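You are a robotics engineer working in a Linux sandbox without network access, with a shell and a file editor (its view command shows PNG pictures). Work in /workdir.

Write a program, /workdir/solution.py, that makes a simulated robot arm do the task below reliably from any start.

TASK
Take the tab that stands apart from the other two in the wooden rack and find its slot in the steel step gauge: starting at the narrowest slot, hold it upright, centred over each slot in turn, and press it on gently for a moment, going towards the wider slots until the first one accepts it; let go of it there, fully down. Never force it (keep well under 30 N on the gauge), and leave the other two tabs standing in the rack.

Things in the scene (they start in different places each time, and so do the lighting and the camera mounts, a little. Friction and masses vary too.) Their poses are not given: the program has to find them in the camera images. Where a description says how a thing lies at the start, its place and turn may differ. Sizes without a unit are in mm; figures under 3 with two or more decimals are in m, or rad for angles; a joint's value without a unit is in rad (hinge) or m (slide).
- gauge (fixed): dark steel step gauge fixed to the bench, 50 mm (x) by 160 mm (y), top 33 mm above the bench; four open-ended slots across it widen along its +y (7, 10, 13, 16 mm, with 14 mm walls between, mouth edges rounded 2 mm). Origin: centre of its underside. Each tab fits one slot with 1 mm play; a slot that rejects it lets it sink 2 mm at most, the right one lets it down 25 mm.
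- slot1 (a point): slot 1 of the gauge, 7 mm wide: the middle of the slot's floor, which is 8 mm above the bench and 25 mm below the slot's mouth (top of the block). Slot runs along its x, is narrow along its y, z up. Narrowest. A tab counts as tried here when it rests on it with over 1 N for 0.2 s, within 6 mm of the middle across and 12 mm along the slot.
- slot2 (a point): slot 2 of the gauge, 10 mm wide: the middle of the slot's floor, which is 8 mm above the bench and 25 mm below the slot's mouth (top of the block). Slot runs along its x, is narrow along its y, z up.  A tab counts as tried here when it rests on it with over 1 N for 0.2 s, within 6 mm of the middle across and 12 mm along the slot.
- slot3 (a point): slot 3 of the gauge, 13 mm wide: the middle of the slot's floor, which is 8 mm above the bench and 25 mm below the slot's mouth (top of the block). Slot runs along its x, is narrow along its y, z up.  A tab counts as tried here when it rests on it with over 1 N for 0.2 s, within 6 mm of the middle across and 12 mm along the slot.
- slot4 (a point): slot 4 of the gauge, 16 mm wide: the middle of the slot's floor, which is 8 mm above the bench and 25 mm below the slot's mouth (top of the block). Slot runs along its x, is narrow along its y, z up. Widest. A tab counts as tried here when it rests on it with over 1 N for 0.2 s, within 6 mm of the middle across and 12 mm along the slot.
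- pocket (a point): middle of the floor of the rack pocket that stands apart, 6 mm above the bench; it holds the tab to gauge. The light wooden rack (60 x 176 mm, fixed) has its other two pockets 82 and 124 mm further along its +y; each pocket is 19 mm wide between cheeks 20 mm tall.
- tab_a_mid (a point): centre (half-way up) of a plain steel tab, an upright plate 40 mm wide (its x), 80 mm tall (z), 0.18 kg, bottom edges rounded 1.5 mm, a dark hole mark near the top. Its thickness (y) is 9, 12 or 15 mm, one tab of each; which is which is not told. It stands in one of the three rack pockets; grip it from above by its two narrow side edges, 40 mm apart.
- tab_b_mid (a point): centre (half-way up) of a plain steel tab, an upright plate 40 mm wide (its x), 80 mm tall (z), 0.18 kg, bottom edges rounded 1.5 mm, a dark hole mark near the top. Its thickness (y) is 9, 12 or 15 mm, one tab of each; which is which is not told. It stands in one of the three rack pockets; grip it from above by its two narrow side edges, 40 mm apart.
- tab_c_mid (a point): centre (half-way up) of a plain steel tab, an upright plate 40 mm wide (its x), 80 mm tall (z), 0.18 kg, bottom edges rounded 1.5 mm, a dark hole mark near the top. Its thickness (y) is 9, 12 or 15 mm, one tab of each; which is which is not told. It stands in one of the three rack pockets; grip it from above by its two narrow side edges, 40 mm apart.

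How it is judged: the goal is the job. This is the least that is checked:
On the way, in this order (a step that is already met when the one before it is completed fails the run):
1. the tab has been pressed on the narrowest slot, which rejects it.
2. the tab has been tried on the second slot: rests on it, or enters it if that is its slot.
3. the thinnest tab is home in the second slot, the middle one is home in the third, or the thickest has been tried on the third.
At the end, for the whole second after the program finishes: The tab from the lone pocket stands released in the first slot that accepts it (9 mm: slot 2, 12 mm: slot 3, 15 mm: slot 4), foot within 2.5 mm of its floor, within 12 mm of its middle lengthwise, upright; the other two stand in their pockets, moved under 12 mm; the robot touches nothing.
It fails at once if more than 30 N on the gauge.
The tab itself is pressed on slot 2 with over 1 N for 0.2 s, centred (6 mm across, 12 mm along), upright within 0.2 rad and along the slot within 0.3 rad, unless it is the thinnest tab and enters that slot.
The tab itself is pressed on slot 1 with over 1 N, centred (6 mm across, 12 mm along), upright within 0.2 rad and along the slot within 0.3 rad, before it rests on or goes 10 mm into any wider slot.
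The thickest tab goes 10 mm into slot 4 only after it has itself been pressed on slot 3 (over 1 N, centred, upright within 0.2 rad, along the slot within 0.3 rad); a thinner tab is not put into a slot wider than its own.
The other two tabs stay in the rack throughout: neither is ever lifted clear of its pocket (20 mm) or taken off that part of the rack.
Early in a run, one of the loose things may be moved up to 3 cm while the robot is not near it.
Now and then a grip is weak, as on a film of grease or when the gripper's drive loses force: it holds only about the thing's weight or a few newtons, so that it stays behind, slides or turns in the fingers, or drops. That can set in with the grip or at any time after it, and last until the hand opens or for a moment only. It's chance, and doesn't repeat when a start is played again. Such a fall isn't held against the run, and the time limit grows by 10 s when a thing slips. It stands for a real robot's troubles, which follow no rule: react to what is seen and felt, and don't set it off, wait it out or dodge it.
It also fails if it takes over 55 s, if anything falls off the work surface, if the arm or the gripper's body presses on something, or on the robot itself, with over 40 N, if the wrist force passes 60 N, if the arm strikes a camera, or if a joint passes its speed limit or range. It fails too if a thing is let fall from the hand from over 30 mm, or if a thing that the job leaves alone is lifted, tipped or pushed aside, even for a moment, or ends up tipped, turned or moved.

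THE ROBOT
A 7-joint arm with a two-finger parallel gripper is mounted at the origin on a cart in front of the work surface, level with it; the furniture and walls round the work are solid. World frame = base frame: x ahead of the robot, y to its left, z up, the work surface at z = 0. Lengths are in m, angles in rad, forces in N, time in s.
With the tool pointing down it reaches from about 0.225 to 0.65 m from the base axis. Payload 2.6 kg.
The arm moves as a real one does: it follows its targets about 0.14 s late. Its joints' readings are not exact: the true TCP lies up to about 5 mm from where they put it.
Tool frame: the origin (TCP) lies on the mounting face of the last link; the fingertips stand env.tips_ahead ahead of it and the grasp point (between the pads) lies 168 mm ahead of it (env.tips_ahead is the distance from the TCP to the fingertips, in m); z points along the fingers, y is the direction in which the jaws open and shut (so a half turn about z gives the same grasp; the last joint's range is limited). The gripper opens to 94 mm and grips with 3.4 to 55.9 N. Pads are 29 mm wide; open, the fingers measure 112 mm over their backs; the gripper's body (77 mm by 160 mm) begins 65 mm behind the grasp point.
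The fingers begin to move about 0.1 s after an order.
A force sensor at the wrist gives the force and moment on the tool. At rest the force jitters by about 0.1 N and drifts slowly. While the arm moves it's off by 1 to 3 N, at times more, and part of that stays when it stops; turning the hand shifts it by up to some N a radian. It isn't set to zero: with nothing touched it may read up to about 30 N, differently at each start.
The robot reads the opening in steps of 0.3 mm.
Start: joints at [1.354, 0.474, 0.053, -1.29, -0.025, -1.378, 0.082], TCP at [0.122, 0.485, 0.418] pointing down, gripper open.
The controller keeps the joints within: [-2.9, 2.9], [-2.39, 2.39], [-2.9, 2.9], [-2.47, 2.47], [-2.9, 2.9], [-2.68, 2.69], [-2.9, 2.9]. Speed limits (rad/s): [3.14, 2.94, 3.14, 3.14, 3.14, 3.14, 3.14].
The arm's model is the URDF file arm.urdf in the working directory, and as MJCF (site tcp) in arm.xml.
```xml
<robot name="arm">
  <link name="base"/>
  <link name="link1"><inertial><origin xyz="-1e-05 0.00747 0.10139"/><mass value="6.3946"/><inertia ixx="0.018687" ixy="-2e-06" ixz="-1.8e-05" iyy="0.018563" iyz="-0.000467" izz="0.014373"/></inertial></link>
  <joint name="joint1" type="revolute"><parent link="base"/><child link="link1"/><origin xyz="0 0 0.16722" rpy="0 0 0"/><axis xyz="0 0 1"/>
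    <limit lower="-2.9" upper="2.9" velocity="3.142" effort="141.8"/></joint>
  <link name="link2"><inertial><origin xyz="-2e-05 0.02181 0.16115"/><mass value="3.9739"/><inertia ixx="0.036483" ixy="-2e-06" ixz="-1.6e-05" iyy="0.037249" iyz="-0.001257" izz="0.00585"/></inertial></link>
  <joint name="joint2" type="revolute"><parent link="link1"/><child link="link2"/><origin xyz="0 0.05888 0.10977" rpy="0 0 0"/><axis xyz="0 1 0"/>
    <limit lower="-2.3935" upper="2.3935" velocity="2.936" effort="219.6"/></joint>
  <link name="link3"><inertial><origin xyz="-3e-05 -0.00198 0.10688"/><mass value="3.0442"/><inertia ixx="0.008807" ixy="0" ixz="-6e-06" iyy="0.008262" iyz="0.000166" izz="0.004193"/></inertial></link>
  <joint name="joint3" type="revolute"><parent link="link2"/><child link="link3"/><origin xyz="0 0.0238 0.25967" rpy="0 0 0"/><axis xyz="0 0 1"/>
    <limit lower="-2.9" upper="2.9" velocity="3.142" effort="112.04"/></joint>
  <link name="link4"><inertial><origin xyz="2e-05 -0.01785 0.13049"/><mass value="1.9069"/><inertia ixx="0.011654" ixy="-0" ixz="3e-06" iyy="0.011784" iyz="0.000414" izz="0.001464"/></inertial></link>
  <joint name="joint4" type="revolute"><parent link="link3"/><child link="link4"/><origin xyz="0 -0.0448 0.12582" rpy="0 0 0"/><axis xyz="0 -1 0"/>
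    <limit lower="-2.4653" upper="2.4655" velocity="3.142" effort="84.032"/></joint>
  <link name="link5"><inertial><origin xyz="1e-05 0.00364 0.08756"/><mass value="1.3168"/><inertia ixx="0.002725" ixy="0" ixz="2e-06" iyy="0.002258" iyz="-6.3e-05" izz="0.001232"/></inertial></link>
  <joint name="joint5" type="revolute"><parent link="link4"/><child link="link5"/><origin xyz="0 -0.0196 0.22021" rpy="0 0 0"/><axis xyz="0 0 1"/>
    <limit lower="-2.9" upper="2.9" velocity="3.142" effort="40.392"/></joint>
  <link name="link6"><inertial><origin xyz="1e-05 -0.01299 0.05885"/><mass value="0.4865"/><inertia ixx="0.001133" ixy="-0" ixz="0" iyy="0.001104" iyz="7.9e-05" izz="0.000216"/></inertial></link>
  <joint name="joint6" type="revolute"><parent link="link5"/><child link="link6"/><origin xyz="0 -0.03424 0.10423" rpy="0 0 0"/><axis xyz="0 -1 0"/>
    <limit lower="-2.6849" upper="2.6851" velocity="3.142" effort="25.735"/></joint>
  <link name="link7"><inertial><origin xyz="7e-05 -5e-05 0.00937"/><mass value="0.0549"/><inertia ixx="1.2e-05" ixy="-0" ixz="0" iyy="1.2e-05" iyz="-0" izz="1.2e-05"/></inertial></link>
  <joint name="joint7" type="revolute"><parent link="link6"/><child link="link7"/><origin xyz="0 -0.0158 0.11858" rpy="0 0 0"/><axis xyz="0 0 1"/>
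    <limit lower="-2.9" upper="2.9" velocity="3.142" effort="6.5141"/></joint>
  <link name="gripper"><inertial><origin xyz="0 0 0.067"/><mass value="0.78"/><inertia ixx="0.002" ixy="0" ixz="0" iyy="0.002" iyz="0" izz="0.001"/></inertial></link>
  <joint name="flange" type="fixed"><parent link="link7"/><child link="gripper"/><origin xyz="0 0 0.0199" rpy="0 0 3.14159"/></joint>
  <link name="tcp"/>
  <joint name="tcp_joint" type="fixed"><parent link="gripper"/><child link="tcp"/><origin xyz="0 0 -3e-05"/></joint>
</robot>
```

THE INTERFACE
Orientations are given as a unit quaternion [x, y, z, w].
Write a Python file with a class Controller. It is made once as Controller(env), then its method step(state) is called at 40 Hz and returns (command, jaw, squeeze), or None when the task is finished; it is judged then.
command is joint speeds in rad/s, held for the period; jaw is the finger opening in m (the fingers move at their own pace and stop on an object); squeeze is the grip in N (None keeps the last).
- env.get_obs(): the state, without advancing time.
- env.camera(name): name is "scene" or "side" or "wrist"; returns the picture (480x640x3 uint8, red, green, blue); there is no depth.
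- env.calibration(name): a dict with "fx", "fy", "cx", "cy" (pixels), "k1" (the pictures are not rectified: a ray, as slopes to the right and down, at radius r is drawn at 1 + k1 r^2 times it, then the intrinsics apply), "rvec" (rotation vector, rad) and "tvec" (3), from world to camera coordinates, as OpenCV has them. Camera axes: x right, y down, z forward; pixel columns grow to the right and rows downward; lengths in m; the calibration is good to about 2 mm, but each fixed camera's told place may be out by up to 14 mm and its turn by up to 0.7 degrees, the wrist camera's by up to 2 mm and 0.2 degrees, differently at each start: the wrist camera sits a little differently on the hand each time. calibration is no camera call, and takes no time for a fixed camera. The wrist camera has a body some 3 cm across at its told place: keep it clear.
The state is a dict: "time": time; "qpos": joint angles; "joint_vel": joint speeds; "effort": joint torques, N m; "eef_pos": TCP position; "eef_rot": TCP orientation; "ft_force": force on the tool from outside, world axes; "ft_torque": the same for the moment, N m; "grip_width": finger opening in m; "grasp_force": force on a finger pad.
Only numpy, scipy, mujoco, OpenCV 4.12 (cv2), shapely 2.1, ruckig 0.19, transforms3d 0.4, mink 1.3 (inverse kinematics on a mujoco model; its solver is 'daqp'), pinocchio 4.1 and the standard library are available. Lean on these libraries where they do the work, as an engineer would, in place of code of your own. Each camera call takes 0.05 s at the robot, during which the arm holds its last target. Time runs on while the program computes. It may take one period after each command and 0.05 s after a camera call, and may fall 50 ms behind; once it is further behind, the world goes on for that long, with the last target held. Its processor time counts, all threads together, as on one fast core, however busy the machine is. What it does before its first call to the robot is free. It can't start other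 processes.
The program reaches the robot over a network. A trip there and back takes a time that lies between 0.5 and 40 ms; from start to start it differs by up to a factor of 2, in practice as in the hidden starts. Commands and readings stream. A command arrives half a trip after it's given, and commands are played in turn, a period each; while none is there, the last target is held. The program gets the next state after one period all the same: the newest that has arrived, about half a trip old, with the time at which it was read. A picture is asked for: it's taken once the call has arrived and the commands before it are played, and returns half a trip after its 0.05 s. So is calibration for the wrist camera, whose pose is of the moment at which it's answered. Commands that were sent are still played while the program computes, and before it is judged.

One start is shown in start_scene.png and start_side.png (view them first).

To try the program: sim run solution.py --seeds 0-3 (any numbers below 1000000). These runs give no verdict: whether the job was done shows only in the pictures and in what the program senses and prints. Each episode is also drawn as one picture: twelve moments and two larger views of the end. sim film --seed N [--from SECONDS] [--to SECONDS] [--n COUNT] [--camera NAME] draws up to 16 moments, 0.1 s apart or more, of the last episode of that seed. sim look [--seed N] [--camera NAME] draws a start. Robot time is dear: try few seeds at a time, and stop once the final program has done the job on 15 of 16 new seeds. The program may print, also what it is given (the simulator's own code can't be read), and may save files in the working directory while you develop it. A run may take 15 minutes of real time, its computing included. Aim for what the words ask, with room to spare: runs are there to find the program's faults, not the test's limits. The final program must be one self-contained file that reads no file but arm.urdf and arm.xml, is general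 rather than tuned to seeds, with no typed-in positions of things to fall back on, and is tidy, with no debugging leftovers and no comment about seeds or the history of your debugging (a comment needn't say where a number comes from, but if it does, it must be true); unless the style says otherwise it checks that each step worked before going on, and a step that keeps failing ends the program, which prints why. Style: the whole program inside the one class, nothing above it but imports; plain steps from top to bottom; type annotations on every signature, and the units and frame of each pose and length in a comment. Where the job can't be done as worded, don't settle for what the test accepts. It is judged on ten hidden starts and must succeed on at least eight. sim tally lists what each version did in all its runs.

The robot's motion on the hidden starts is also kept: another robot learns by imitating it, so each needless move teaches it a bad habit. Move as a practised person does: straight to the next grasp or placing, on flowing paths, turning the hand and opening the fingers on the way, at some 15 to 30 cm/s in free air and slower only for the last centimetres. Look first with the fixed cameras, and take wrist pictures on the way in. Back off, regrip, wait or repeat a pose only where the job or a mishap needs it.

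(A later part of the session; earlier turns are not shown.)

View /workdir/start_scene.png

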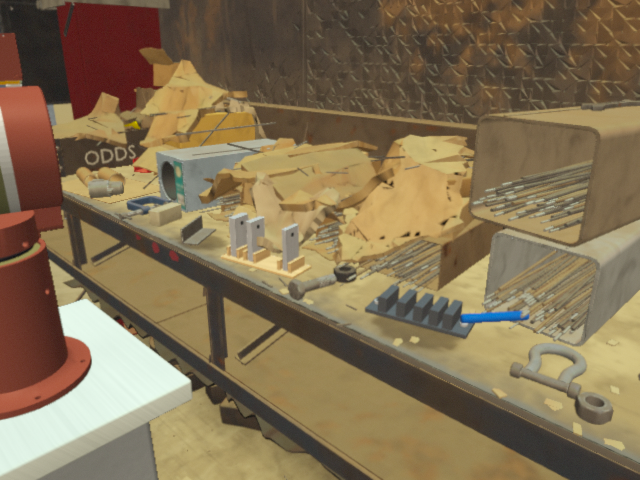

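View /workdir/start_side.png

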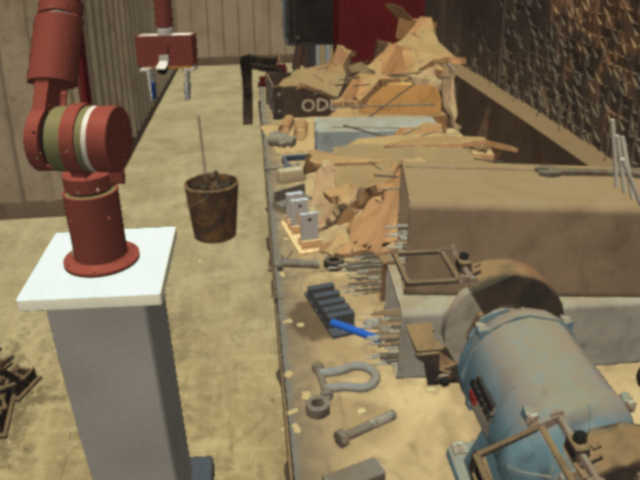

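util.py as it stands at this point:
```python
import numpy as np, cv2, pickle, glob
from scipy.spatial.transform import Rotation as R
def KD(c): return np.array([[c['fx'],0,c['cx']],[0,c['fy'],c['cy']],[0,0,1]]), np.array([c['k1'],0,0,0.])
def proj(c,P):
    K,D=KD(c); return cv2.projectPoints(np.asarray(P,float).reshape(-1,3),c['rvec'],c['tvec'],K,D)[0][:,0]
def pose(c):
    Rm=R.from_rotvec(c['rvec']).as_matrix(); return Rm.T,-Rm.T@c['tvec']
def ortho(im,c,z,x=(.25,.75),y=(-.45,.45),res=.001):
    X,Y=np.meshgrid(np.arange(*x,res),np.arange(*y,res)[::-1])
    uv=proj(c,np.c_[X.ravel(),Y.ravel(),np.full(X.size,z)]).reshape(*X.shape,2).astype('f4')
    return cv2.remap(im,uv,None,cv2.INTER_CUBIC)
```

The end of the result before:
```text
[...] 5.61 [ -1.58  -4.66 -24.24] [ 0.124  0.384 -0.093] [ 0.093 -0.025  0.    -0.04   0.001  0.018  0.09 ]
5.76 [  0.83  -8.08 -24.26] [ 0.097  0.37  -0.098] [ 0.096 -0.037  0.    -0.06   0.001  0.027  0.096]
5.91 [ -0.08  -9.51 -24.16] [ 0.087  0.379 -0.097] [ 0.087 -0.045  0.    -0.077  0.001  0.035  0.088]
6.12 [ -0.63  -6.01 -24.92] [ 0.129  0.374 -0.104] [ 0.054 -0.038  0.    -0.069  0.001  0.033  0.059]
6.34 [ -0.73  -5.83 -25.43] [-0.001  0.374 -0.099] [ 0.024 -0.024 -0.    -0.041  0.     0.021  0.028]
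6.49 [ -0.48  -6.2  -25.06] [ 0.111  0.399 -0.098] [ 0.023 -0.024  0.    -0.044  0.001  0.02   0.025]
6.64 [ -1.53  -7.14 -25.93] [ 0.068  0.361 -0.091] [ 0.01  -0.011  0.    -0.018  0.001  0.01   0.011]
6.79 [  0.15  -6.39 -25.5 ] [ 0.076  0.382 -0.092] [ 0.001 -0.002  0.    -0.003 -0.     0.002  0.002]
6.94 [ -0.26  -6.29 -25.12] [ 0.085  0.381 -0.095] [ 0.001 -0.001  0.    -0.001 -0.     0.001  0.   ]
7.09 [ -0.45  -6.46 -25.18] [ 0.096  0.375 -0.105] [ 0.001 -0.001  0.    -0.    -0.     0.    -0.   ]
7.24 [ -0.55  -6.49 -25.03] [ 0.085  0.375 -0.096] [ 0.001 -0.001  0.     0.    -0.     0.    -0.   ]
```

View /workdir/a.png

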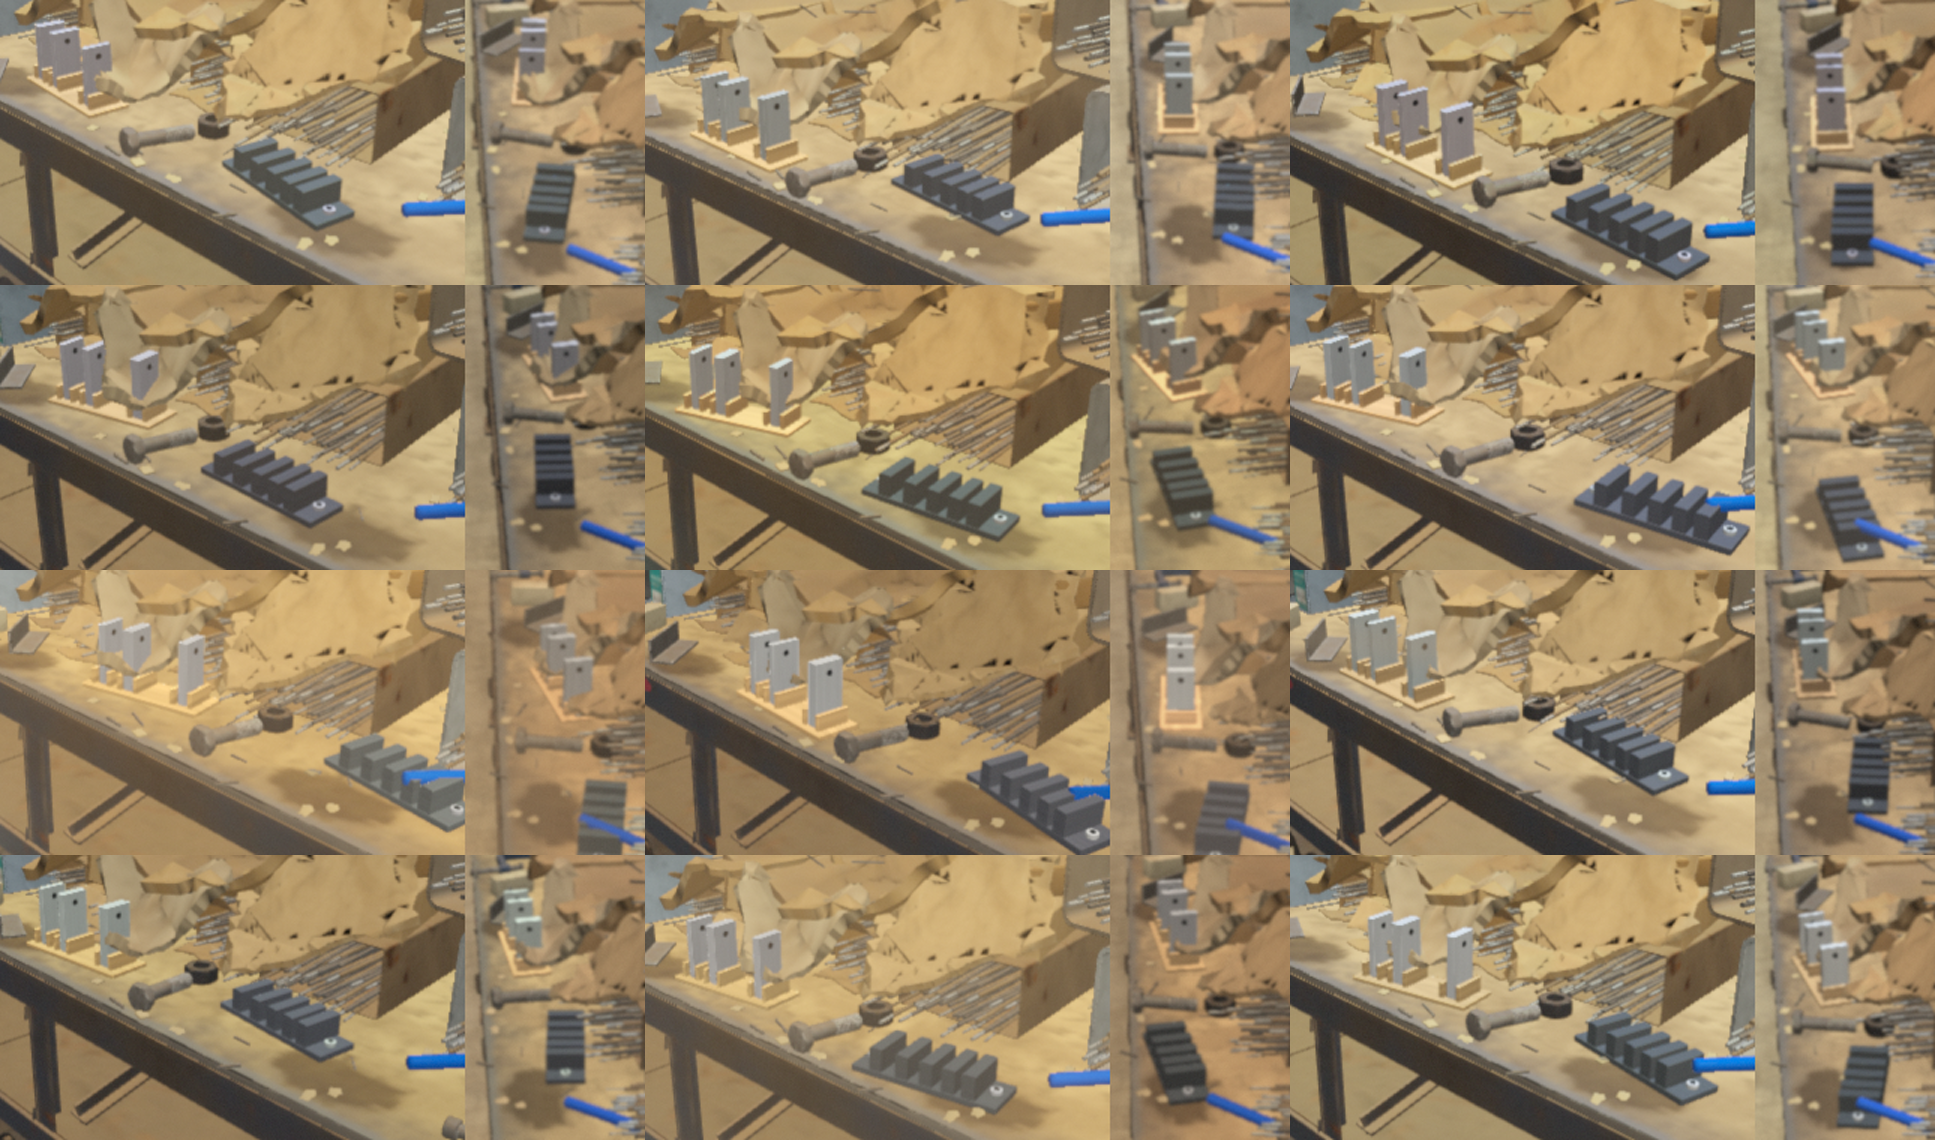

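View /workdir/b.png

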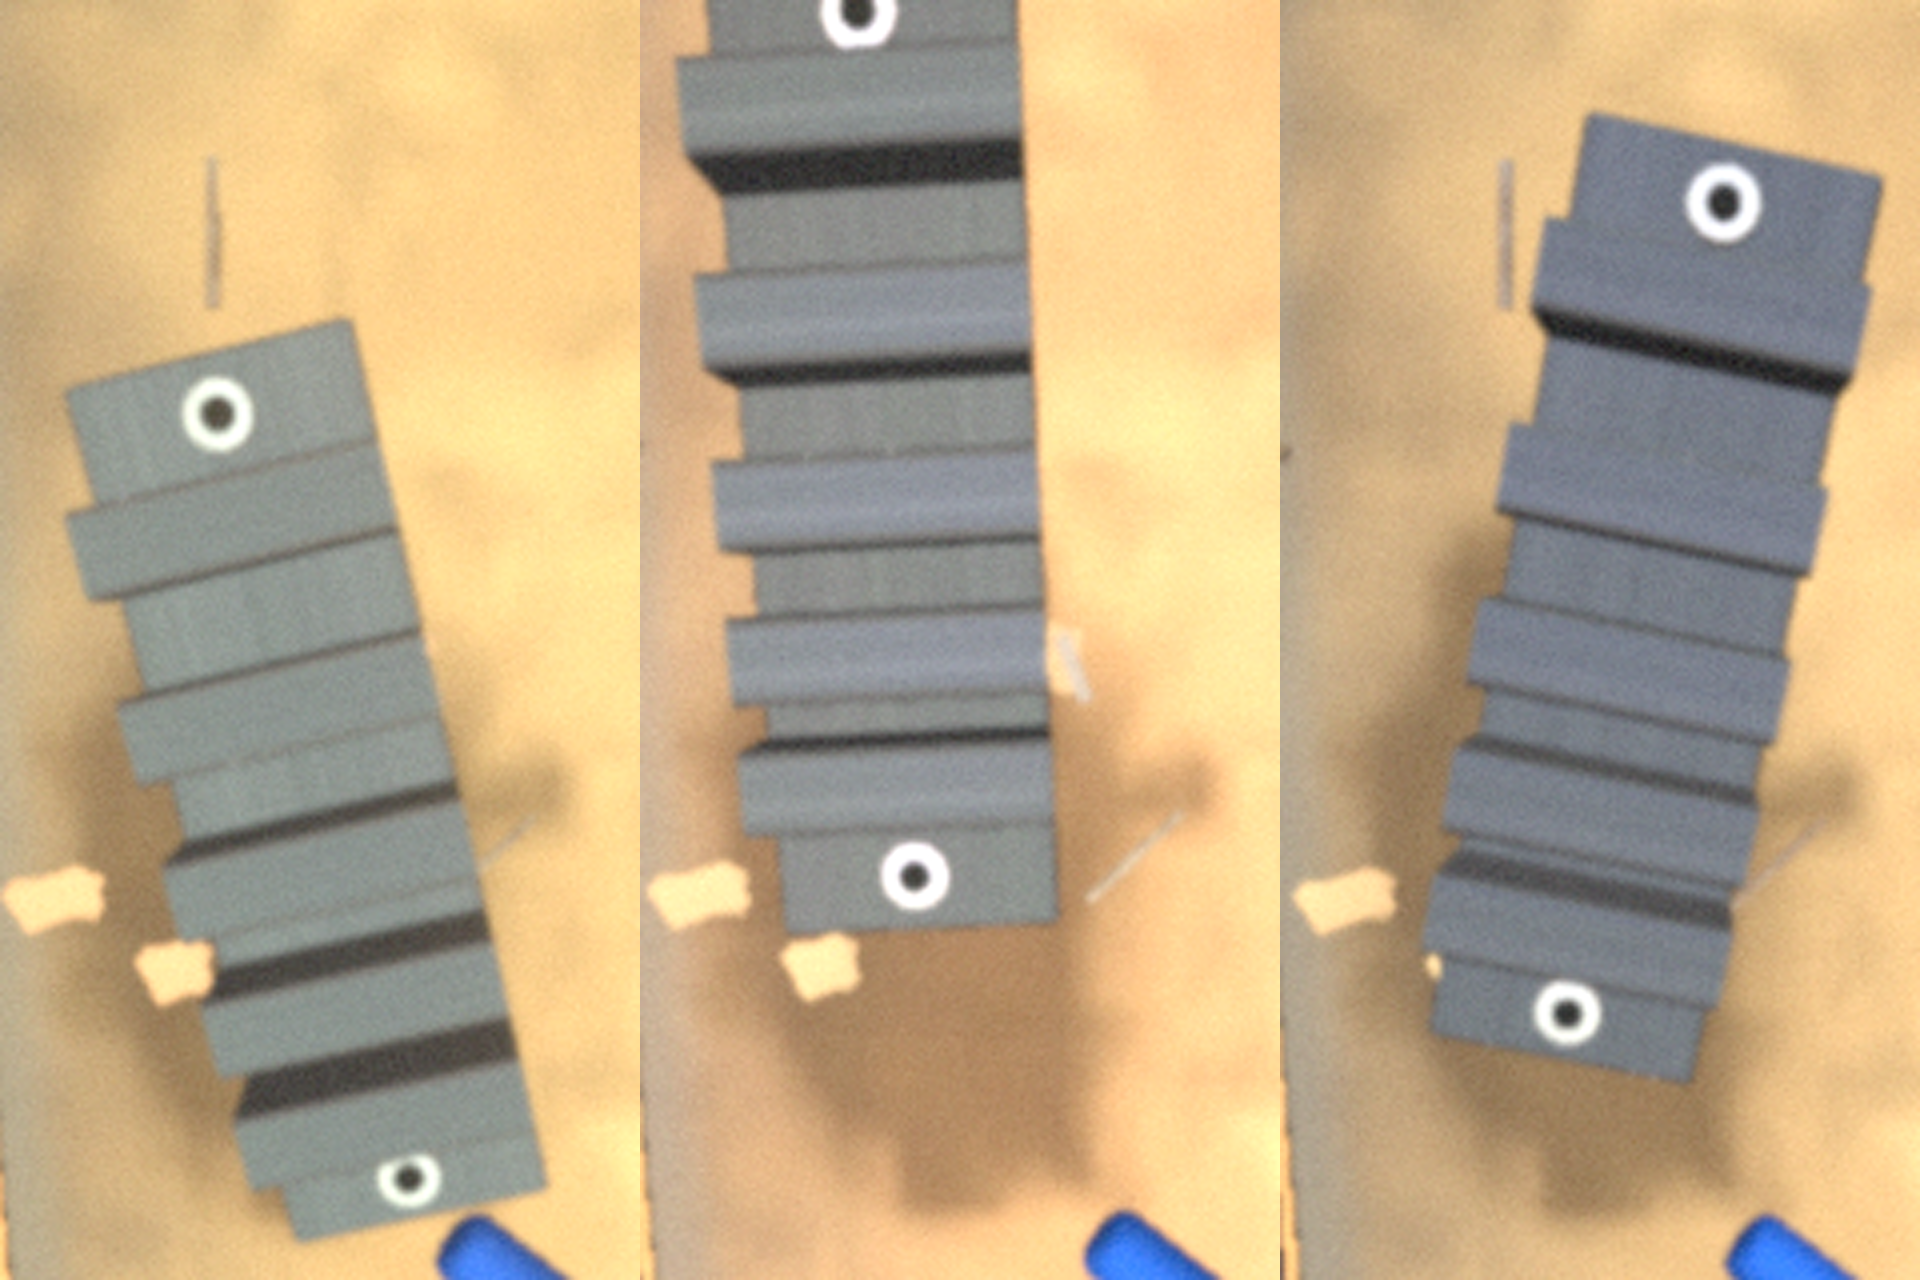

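```bash
cd /workdir; cat > v3.py <<'E'
from util import *
def w(im):
    f=cv2.GaussianBlur(im.astype('f4'),(0,0),1); v=(f[...,0]-f[...,2])/(f[...,0]+f[...,2]+10)
    m=np.median(v); print(round(float(m),2),end=' ')
    return (np.clip(1-v/m,0,1)*255).astype('u1')
ims=[]
fs=sorted(glob.glob('data/p0*'))
for i in (0,4,8,12):
    d=pickle.load(open(fs[i],'rb')); ims+=[w(d['scene'][0]),w(d['side'][0])]
for f in sorted(glob.glob('data/p1*'))[:2]:
    log,pics=pickle.load(open(f,'rb')); ims+=[w(pics[4]['im']),w(pics[-1]['im'])]
cv2.imwrite('a.png',np.vstack([np.hstack(ims[i:i+4]) for i in range(0,12,4)]))
E
python3 v3.py; python3 -c "
import mink,inspect;print(inspect.signature(mink.solve_ik),inspect.signature(mink.FrameTask.__init__),inspect.signature(mink.PostureTask.__init__));import ruckig;print(dir(ruckig))"
```

View /workdir/a.png

```text
0.22 0.21 0.18 0.16 0.22 0.2 0.19 0.2 0.27 0.27 0.25 0.26 (configuration: mink.configuration.Configuration, tasks: Sequence[mink.tasks.task.BaseTask], dt: float, solver: str, damping: float = 1e-12, safety_break: bool = False, limits: Optional[Sequence[mink.limits.limit.Limit]] = None, constraints: Optional[Sequence[mink.tasks.task.Task]] = None, **kwargs) -> numpy.ndarray (self, frame_name: 'str | int', frame_type: 'str', position_cost: 'npt.ArrayLike', orientation_cost: 'npt.ArrayLike', gain: 'float' = 1.0, lm_damping: 'float' = 0.0) (self, model: 'mujoco.MjModel', cost: 'npt.ArrayLike', gain: 'float' = 1.0, lm_damping: 'float' = 0.0)
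['Bound', 'BrakeProfile', 'Continuous', 'ControlInterface', 'Discrete', 'DurationDiscretization', 'Error', 'ErrorExecutionTimeCalculation', 'ErrorInvalidInput', 'ErrorPositionalLimits', 'ErrorSynchronizationCalculation', 'Finished', 'InputParameter', 'No', 'OutputParameter', 'Phase', 'Position', 'Profile', 'Result', 'Ruckig', 'RuckigError', 'Synchronization', 'Time', 'TimeIfNecessary', 'Trajectory', 'Velocity', 'Working', '__doc__', '__file__', '__loader__', '__name__', '__package__', '__spec__', '__version__']
```

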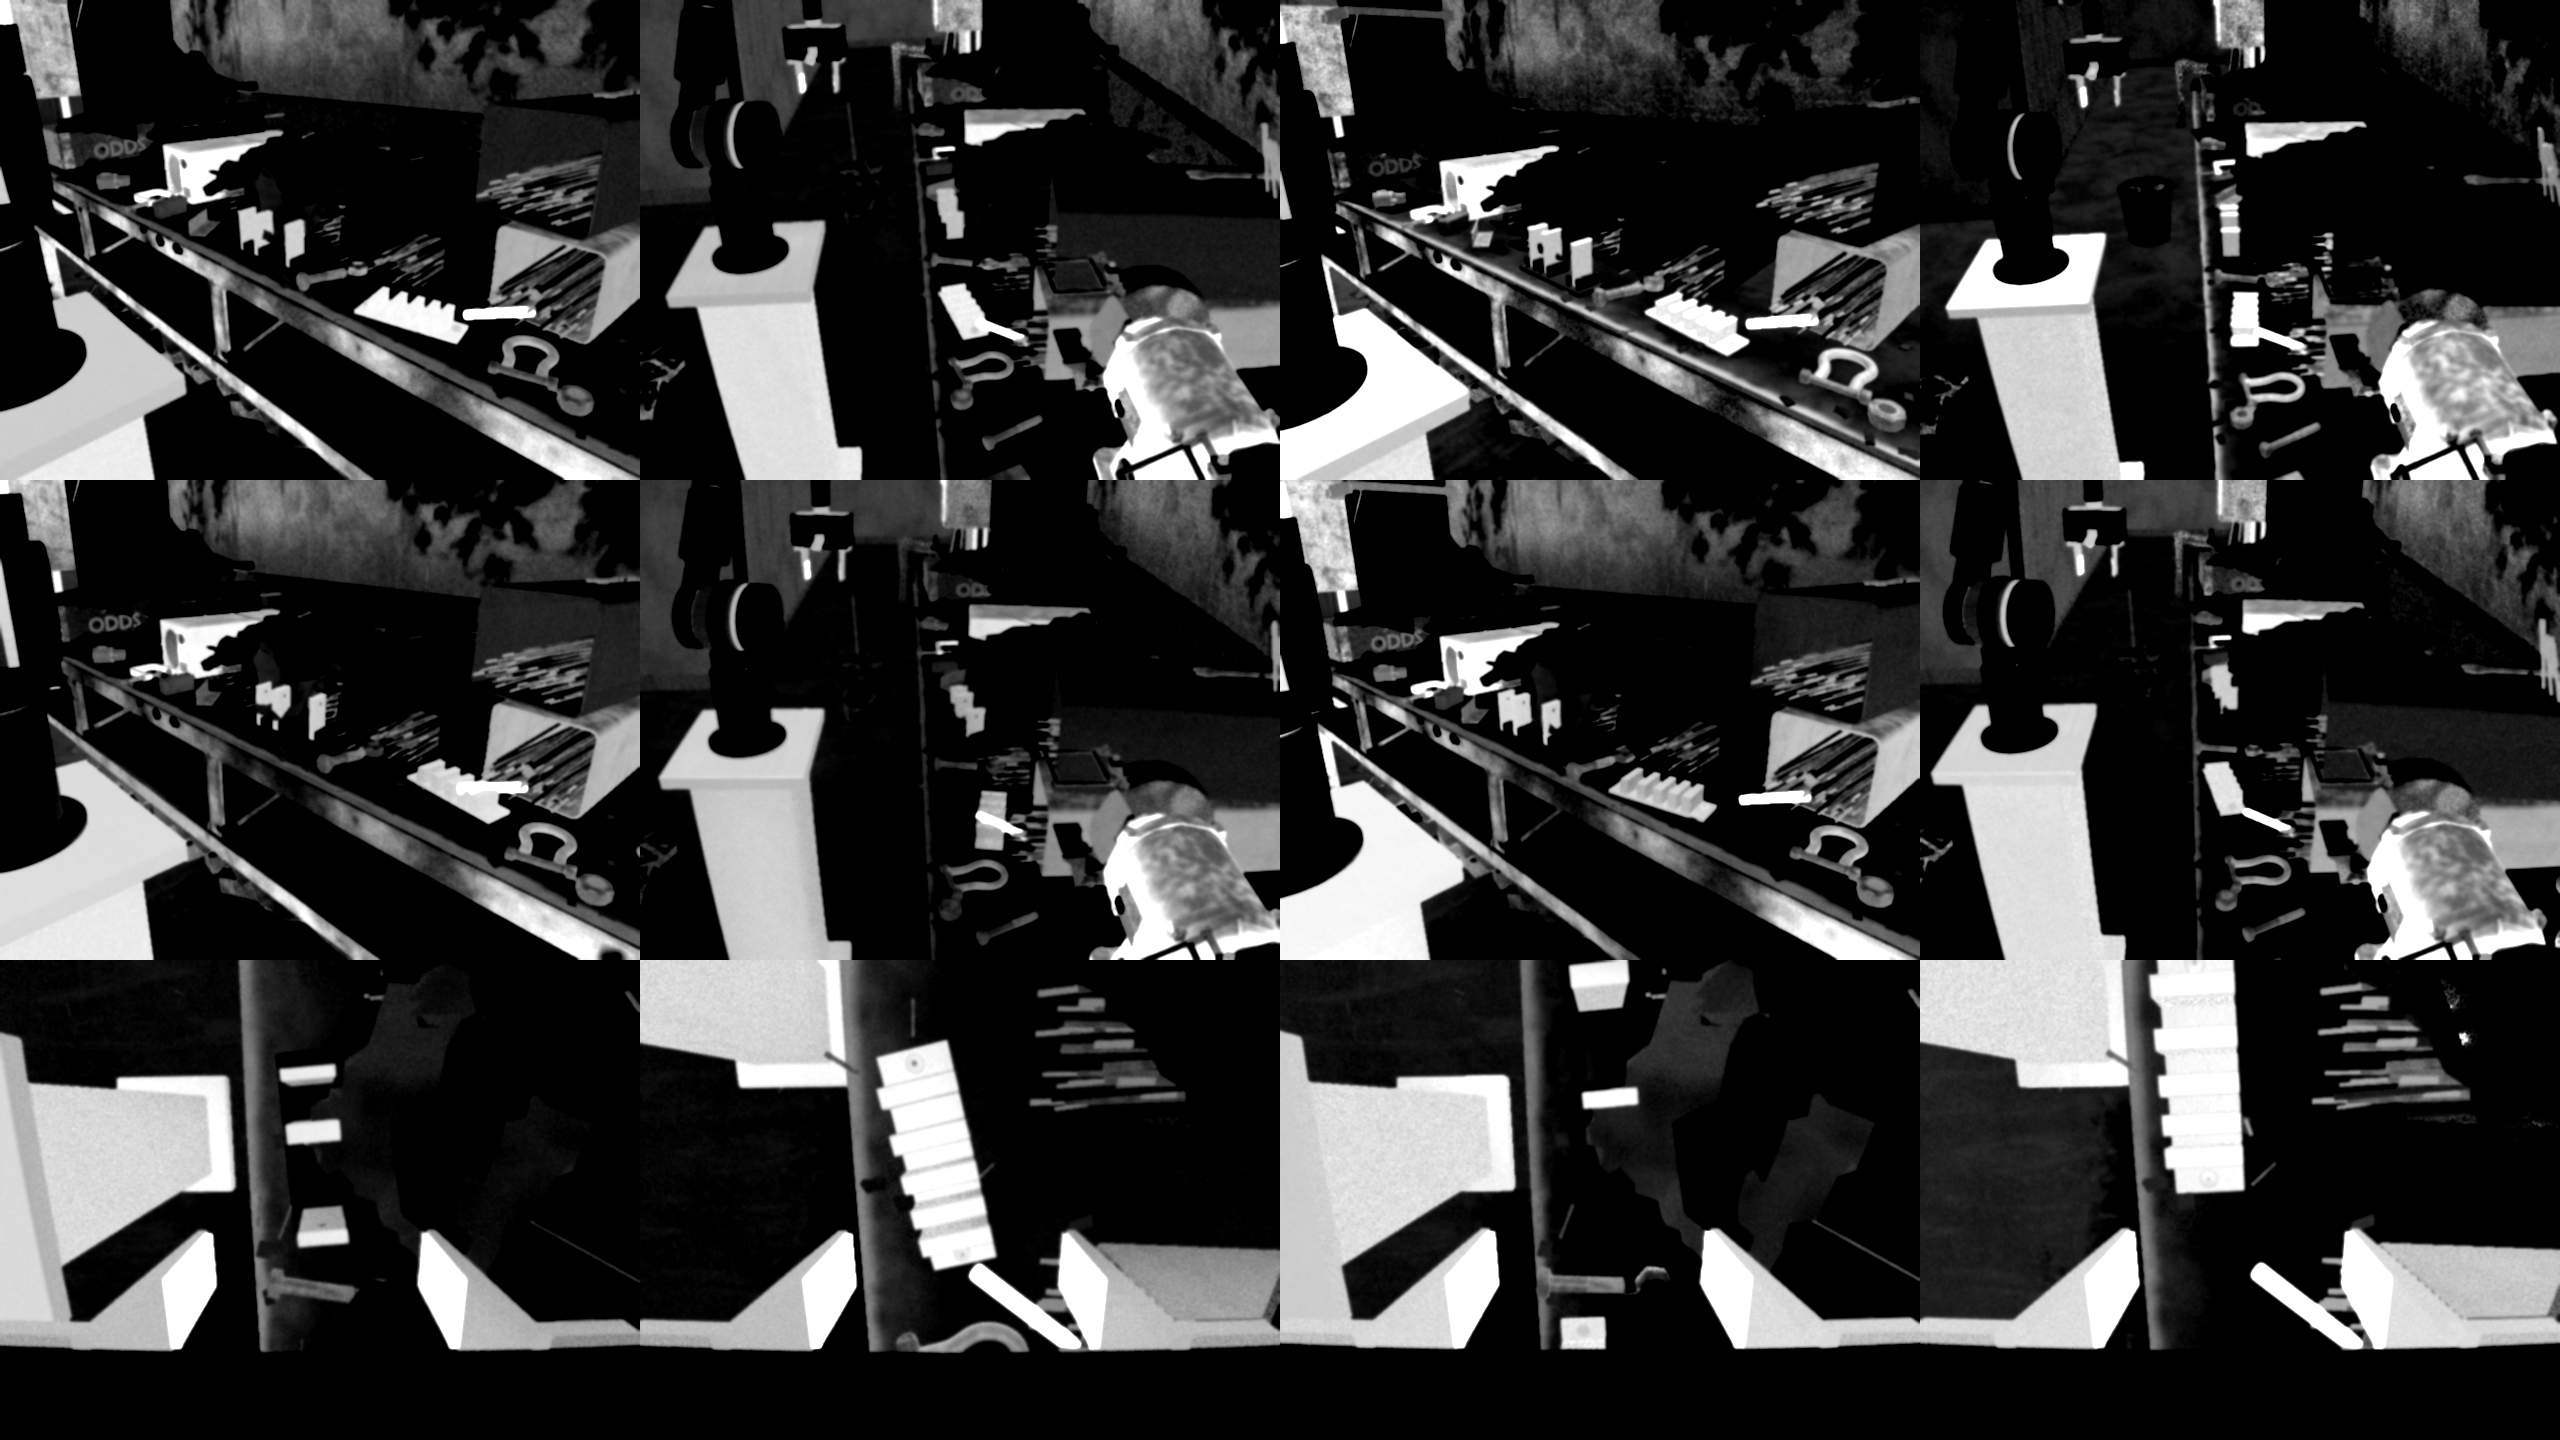

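```bash
cd /workdir; cat > vis.py <<'E'
import itertools
from types import SimpleNamespace
import cv2
import numpy as np
from scipy.spatial.transform import Rotation


class Vis:
    GAUGE = np.array([[[-.025, -.080, 0], [.025, .080, .008]]]
                     + [[[-.025, y - .007, .008], [.025, y + .007, .033]] for y in (-.051, -.030, -.006, .021, .051)])
    TAB_ROW = np.array([[[-.02, y - .006, .015], [.02, y + .006, .08]] for y in (0, .082, .124)])
    CORNERS = np.array(list(itertools.product((0, 1), repeat=3)))

    @staticmethod
    def pose(x=0., y=0., z=0., yaw=0., roll=0., pitch=0.):
        T = np.eye(4); T[:3, :3] = Rotation.from_euler('ZYX', [yaw, roll, pitch]).as_matrix(); T[:3, 3] = x, y, z
        return T

    @staticmethod
    def apply(T, p): return p @ T[:3, :3].T + T[:3, 3]

    @staticmethod
    def tab_boxes(t): return np.array([[[-.02, -t / 2, .001], [.02, t / 2, .08]]])

    @staticmethod
    def hand_boxes(w):
        h = w / 2
        return np.array([[[-.08, -.0385, .064], [.08, .0385, .1]],
                         [[h, -.0155, -.012], [h + .014, .0155, .03]], [[-h - .014, -.0155, -.012], [-h, .0155, .03]],
                         [[h + .002, -.0155, .03], [h + .03, .0155, .065]], [[-h - .03, -.0155, .03], [-h - .002, .0155, .065]]])

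    def view(self, im, cal, cam, blockers=()):
        rgb = cv2.GaussianBlur(im.astype(np.float32), (0, 0), .8)
        warmth = (rgb[..., 0] - rgb[..., 2]) / (rgb[..., 0] + rgb[..., 2] + 10)
        steel = np.clip(1.5 - warmth / (.6 * np.percentile(warmth[::8, ::8], 60)), 0, 1).astype(np.float32)
        return SimpleNamespace(rgb=rgb, steel=steel, cal=cal, cam=cam, inv=np.linalg.inv(cam), blockers=list(blockers))

    def project(self, v, p):
        c = self.apply(v.inv, p); s = c[..., :2] / np.maximum(c[..., 2:], 1e-3)
        s = s * (1 + v.cal['k1'] * np.minimum((s * s).sum(-1, keepdims=True), 1.5))
        return s * (v.cal['fx'], v.cal['fy']) + (v.cal['cx'], v.cal['cy'])

    def unproject(self, v, px, z):
        c = v.cal
        K = np.array([[c['fx'], 0, c['cx']], [0, c['fy'], c['cy']], [0, 0, 1]])
        ray = v.cam[:3, :3] @ np.append(cv2.undistortPoints(np.reshape(px, (1, 1, 2)).astype(float), K, np.array([c['k1'], 0, 0, 0])), 1)
        return v.cam[:3, 3] + ray * (z - v.cam[2, 3]) / ray[2]

    def corners(self, v, boxes, T):
        return self.project(v, self.apply(T, boxes[:, self.CORNERS, np.arange(3)]))

    @staticmethod
    def fill(canvas, corners, value):
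        for c in corners:
            cv2.fillConvexPoly(canvas, cv2.convexHull(np.round(c * 8).astype(np.int32)), value, shift=3)

    def search(self, v, boxes, guesses, radius):
        """Slide the silhouette of each guess over the picture."""
        middle = boxes.mean((0, 1))
        best = (-1., guesses[0])
        steel = v.steel.copy()
        for b, T in v.blockers: self.fill(steel, self.corners(v, b, T), .35)
        scale = v.cal['fx'] / np.linalg.norm(self.apply(guesses[0], middle) - v.cam[:3, 3])  # px per m
        shrink = min(1., 400 / scale)
        steel = cv2.resize(steel, None, fx=shrink, fy=shrink, interpolation=cv2.INTER_AREA)
        reach = int(radius * scale * shrink) + 1
        for T in guesses:
            c = (self.corners(v, boxes, T) + .5) * shrink - .5
            lo = np.floor(c.min((0, 1))) - 4
            w, h = (np.ceil(c.max((0, 1))) + 5 - lo).astype(int)
            if max(w, h) > 400: continue
            inside = np.zeros((h, w), np.float32); self.fill(inside, c - lo, 1.)
            ring = cv2.dilate(inside, np.ones((7, 7))) - inside
            shift = np.array([[1, 0, reach - lo[0]], [0, 1, reach - lo[1]]])
            patch = cv2.warpAffine(steel, shift, (w + 2 * reach, h + 2 * reach), flags=cv2.INTER_NEAREST, borderValue=.35)
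            _, score, _, at = cv2.minMaxLoc(cv2.matchTemplate(patch, inside / inside.sum() - ring / ring.sum(), cv2.TM_CCORR))
            if score > best[0]:
                centre = self.apply(T, middle)
                moved = T.copy()
                moved[:3, 3] += self.unproject(v, self.project(v, centre) + (np.array(at) - reach) / shrink, centre[2]) - centre
                best = (score, moved)
        return best

    def turned(self, T, boxes, angles):
        m = boxes.mean((0, 1))
        out = []
        for a in angles:
            N = T.copy(); N[:3, :3] = Rotation.from_rotvec([0, 0, a]).as_matrix() @ T[:3, :3]
            N[:3, 3] += (T[:3, :3] - N[:3, :3]) @ m
            out.append(N)
        return out

    def search_bench(self, v, boxes, rest, angles):
        m = boxes.mean((0, 1))
        _, _, stats, centres = cv2.connectedComponentsWithStats(cv2.erode((v.steel > .7).astype(np.uint8), np.ones((3, 3))))
        found = []
        for s, c in zip(stats[1:], centres[1:]):
            if not 40 < s[4] < 6000: continue
            p = self.unproject(v, c, self.apply(rest, m)[2])
            if p[0] > .2 and np.hypot(*p[:2]) < .72:
                T = rest.copy(); T[:3, 3] += p - self.apply(rest, m)
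                found.append(self.search(v, boxes, self.turned(T, boxes, angles), .07))
        found.sort(key=lambda f: -f[0])
        return sorted((self.search(v, boxes, self.turned(T, boxes, np.linspace(-.2, .2, 9)), .015) for _, T in found[:3]), key=lambda f: -f[0])

    def edges(self, boxes, step):
        P, D = [], []
        for lo, hi in boxes:
            for a in range(3):
                b, c = (a + 1) % 3, (a + 2) % 3
                n = max(2, int((hi[a] - lo[a]) / step))
                for u, w in itertools.product((lo[b], hi[b]), (lo[c], hi[c])):
                    p = np.empty((n, 3)); p[:, a] = lo[a] + (hi[a] - lo[a]) * (np.arange(n) + 1) / (n + 1); p[:, b] = u; p[:, c] = w
                    P.append(p); D.append(np.tile(np.eye(3)[a], (n, 1)))
        P, D = np.vstack(P), np.vstack(D)
        around = (P[:, None] + (self.CORNERS - .5) * 1e-4)[:, :, None]
        solid = ((around > boxes[:, 0]) & (around < boxes[:, 1])).all(-1).any(-1).sum(-1)
        keep = (solid == 2) | (solid == 6)
        return P[keep], D[keep]

    def hidden(self, v, pts, boxes, T):
        inv = np.linalg.inv(T)
        p = self.apply(inv, pts)[:, None, None]; d = self.apply(inv, v.cam[:3, 3]) - p
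        t = (boxes + np.array([[1e-5], [-1e-5]]) - p) / (d + 1e-12)
        return np.maximum(t.min(2).max(-1), 0) < np.minimum(t.max(2).min(-1), 1)

    def fit(self, v, boxes, T, sigma, reaches=(6, 3, 2, 2)):
        P, D = self.edges(boxes, .003)
        W = self.apply(T, P)
        px = self.project(v, W)
        seen = (px > 4).all(1) & (px < (635, 475)).all(1)
        for b, B in [(boxes, T)] + v.blockers: seen &= ~self.hidden(v, W, b, B).any(1)
        P, D = P[seen], D[seen]
        if len(P) < 12: return T, 0., 1.
        def place(x, p):
            return self.apply(T @ self.pose(*x[:6]), p * (1, 1 + x[6], 1))
        x = np.zeros(7); sigma = np.array(sigma) + 1e-9
        for reach in reaches:
            px = self.project(v, place(x, P))
            t = self.project(v, place(x, P + 1e-3 * D)) - px
            t /= np.linalg.norm(t, axis=1, keepdims=True)
            n = t[:, ::-1] * (1, -1)
            s = np.arange(-reach - 1, reach + 1.1, .5)
            grid = (px[:, None] + s[:, None] * n[:, None]).astype(np.float32)
            prof = sum(cv2.remap(v.rgb, grid + np.float32(k * t[:, None]), None, cv2.INTER_CUBIC) for k in (-1.2, 0, 1.2)) / 3
            g = np.linalg.norm(prof[:, 2:] - prof[:, :-2], axis=-1)
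            a, b, c = g[:, :-2], g[:, 1:-1], g[:, 2:]
            peak = np.where((b >= a) & (b > c), b, 0) * np.exp(-.5 * (s[2:-2] / reach) ** 2)
            k = peak.argmax(1); i = np.arange(len(P))
            a, b, c = a[i, k], b[i, k], c[i, k]
            off = s[2:-2][k] + .25 * np.clip((a - c) / np.minimum(a - 2 * b + c, -1e-6), -1, 1)
            trust = np.clip((b - 3) / 12, 0, 1) * (peak[i, k] > 0)
            J = np.stack([((self.project(v, place(x + e, P)) - px) * n).sum(1) / 1e-5 for e in np.eye(7) * 1e-5], 1)
            dx = np.zeros(7)
            for scale in (reach, reach / 2, reach / 4, reach / 4):
                w = trust / (1 + ((off - J @ dx) / scale) ** 2) ** 2
                dx = np.linalg.solve(J.T @ (w[:, None] * J) + np.diag(sigma ** -2.), J.T @ (w * off) - x / sigma ** 2)
            x += dx
        good = (np.abs(off - J @ dx) < 1) & (trust > .15)
        self.dbg = (px, n, off, trust, good)
        return T @ self.pose(*x[:6]), good.mean(), 1 + x[6]
E
cat > t0.py <<'E'
from util import *
from vis import Vis
import time
cv2.setNumThreads(1)
V=Vis()
def camT(c):
    T=np.eye(4); T[:3,:3],T[:3,3]=pose(c); return T
def s(T): return np.round([*T[:3,3]*1000,np.degrees(np.arctan2(T[1,0],T[0,0]))],1)
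if __name__=='__main__':
  for f in sorted(glob.glob('data/p0*')):
    d=pickle.load(open(f,'rb'))
    for n in ('scene','side'):
        t=time.time()
        v=V.view(*d[n],camT(d[n][1]))
        g=V.search_bench(v,V.GAUGE,np.eye(4),np.arange(-1.5,1.6,.25))
        t1=time.time()
        r=V.search_bench(v,V.TAB_ROW,V.pose(z=.006),np.arange(-3,3.2,.25))
        t2=time.time()
        fl=[V.fit(v,V.GAUGE,T,[.01,.01,0,.1,0,0,0]) for T in V.turned(g[0][1],V.GAUGE,(0,np.pi))]
        print(n[:4],'G',np.round([a[0] for a in g],2),s(g[0][1]),np.round([a[1] for a in fl],2),s(fl[0][0]),'R',np.round([a[0] for a in r],2),s(r[0][1]),np.round([t1-t,t2-t1,time.time()-t2],3))
E
python3 t0.py
```

```text
scen G [0.83 0.82 0.62] [ 443.9 -280.4   -0.     8.6] [0.73 0.54] [ 445.6 -280.3   -0.    12.4] R [0.76 0.75 0.44] [460.  -15.5   6.    5.7] [0.165 0.296 0.035]
side G [0.77 0.73 0.64] [ 451.3 -292.6    0.    11.5] [0.7  0.68] [ 449.7 -292.7   -0.    12.4] R [0.73 0.56 0.54] [459.1 -24.1   6.    2.9] [0.085 0.124 0.024]
scen G [0.78 0.67 0.57] [ 523.1 -273.5   -0.   -14.3] [0.78 0.57] [ 520.5 -273.     0.   -14.4] R [0.78 0.77 0.77] [478.2   6.3   6.    8.6] [0.151 0.236 0.035]
side G [0.75 0.65 0.57] [ 503.6 -278.9    0.   -14.3] [0.84 0.74] [ 504.4 -277.1   -0.   -13.7] R [0.75 0.58 0.57] [ 433.4  113.7    6.  -174.8] [0.087 0.118 0.034]
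scen G [0.86 0.86 0.46] [ 459.8 -204.8   -0.   -11.5] [0.85 0.67] [ 456.8 -208.    -0.   -11.9] R [0.73 0.47 0.44] [455.5 115.6   6.   -8.6] [0.279 0.502 0.034]
side G [0.82 0.81 0.63] [ 455.2 -216.2    0.   -11.5] [0.9  0.84] [ 456.9 -222.9   -0.   -11.6] R [0.64 0.64 0.57] [472.5 273.3   6.  174.8] [0.088 0.145 0.034]
scen G [0.79 0.66 0.65] [ 488.6 -231.6   -0.   -11.5] [0.71 0.6 ] [ 487.6 -233.3   -0.    -9. ] R [0.77 0.76 0.75] [440.2   4.2   6.   -2.9] [0.28  0.524 0.036]
side G [0.66 0.57 0.43] [ 486.9 -221.3    0.    -8.6] [0.9  0.81] [ 487.9 -219.6   -0.    -7.6] R [0.74 0.68 0.35] [433.3  28.    6.    0. ] [0.105 0.161 0.03 ]
scen G [0.79 0.63 0.62] [ 455.5 -267.1   -0.    -5.7] [0.79 0.59] [ 452.4 -269.8   -0.    -6. ] R [0.76 0.76 0.44] [441.4 -44.8   6.    0. ] [0.252 0.472 0.036]
side G [0.85 0.83 0.82] [ 448.  -257.2    0.    -5.7] [0.95 0.84] [ 448.2 -260.7    0.    -5.7] R [0.7  0.7  0.61] [437.1 -13.9   6.   -2.9] [0.16  0.245 0.034]
scen G [0.87 0.87 0.54] [ 465.6 -164.5    0.    -2.9] [0.8  0.59] [ 466.3 -164.6    0.    -3.3] R [0.73 0.72 0.53] [517.4 100.    6.   14.3] [0.281 0.535 0.036]
side G [0.87 0.87 0.53] [ 461.4 -168.1    0.    -5.7] [0.98 0.87] [ 460.  -168.5   -0.    -3.8] R [0.67 0.65 0.63] [ 456.2 -146.6    6.   177.6] [0.149 0.229 0.03 ]
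scen G [0.79 0.74 0.53] [ 457.2 -241.9   -0.     5.7] [0.85 0.61] [ 454.7 -245.9   -0.     8.3] R [0.74 0.73 0.55] [479.9  26.4   6.   17.2] [0.183 0.291 0.037]
side G [0.71 0.71 0.7 ] [ 447.8 -256.9    0.     8.6] [0.78 0.69] [ 446.2 -255.9   -0.     8.2] R [0.62 0.54 0.53] [474.5  27.8   6.   17.2] [0.078 0.11  0.035]
scen G [0.86 0.86 0.81] [ 463.6 -292.5   -0.     8.6] [0.83 0.58] [ 463.9 -293.2    0.     8.1] R [0.67 0.66 0.48] [489.9 105.1   6.   20.1] [0.232 0.44  0.036]
side G [0.8  0.79 0.6 ] [ 454.6 -301.9    0.     8.6] [0.77 0.69] [ 453.2 -301.2   -0.     7.8] R [0.69 0.59 0.58] [461.7  94.2   6.   17.2] [0.077 0.122 0.034]
scen G [0.81 0.59 0.55] [ 513.8 -315.7   -0.   -11.5] [0.78 0.56] [ 514.4 -315.9    0.   -10.5] R [0.65 0.65 0.5 ] [527.   -1.1   6.   11.5] [0.156 0.268 0.035]
side G [0.75 0.65 0.57] [ 494.8 -302.1    0.    -8.6] [0.89 0.79] [ 494.7 -302.5   -0.    -9.9] R [0.69 0.61 0.6 ] [493.   10.1   6.   11.5] [0.065 0.088 0.029]
scen G [0.81 0.64 0.64] [ 452.8 -320.3   -0.   -14.3] [0.75 0.67] [ 451.4 -322.4   -0.   -13.6] R [0.8  0.79 0.46] [421.6 -50.9   6.   -2.9] [0.248 0.46  0.035]
side G [0.81 0.77 0.61] [ 470.2 -302.9    0.   -11.5] [0.84 0.73] [ 471.2 -301.8    0.   -13. ] R [0.81 0.59 0.58] [438.3 -15.3   6.   -2.9] [0.073 0.111 0.034]
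scen G [0.79 0.61 0.54] [ 491.5 -222.3    0.   -11.5] [0.71 0.65] [ 491.1 -225.2   -0.   -10. ] R [0.72 0.71 0.59] [434.   31.3   6.    0. ] [0.299 0.563 0.036]
side G [0.67 0.6  0.4 ] [ 489.9 -206.2    0.    -8.6] [0.97 0.89] [ 488.4 -211.3   -0.    -8.3] R [0.71 0.71 0.49] [431.2  63.3   6.    0. ] [0.095 0.143 0.035]
scen G [0.84 0.83 0.5 ] [ 488.9 -179.4   -0.    -8.6] [0.86 0.7 ] [ 486.8 -181.8   -0.    -7.2] R [0.66 0.64 0.46] [467.6  88.1   6.    5.7] [0.346 0.636 0.035]
side G [0.85 0.8  0.61] [ 482.7 -177.4    0.    -5.7] [0.96 0.89] [ 483.  -178.2   -0.    -7.1] R [0.63 0.62 0.61] [ 427.5  246.6    6.  -166.2] [0.087 0.136 0.03 ]
scen G [0.85 0.82 0.75] [ 439.5 -220.3   -0.     8.6] [0.9  0.62] [ 437.8 -221.1    0.    10. ] R [0.72 0.72 0.61] [472.5  81.9   6.    8.6] [0.236 0.412 0.036]
side G [0.75 0.6  0.31] [ 429.6 -250.1    0.     8.6] [0.64 0.61] [ 428.6 -253.9   -0.    10.8] R [0.66 0.6  0.36] [ 434.5  180.     6.  -171.9] [0.1   0.122 0.034]
scen G [0.81 0.78 0.55] [ 473.9 -291.8   -0.   -17.2] [0.76 0.62] [ 470.2 -295.1   -0.   -14.5] R [0.77 0.77 0.44] [464.2 -36.6   6.   11.5] [0.227 0.406 0.034]
side G [0.81 0.79 0.62] [ 483.9 -278.5    0.   -11.5] [0.65 0.76] [ 486.6 -272.8    0.   -12. ] R [0.79 0.58 0.57] [470.5 -29.8   6.   11.5] [0.077 0.122 0.033]
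```

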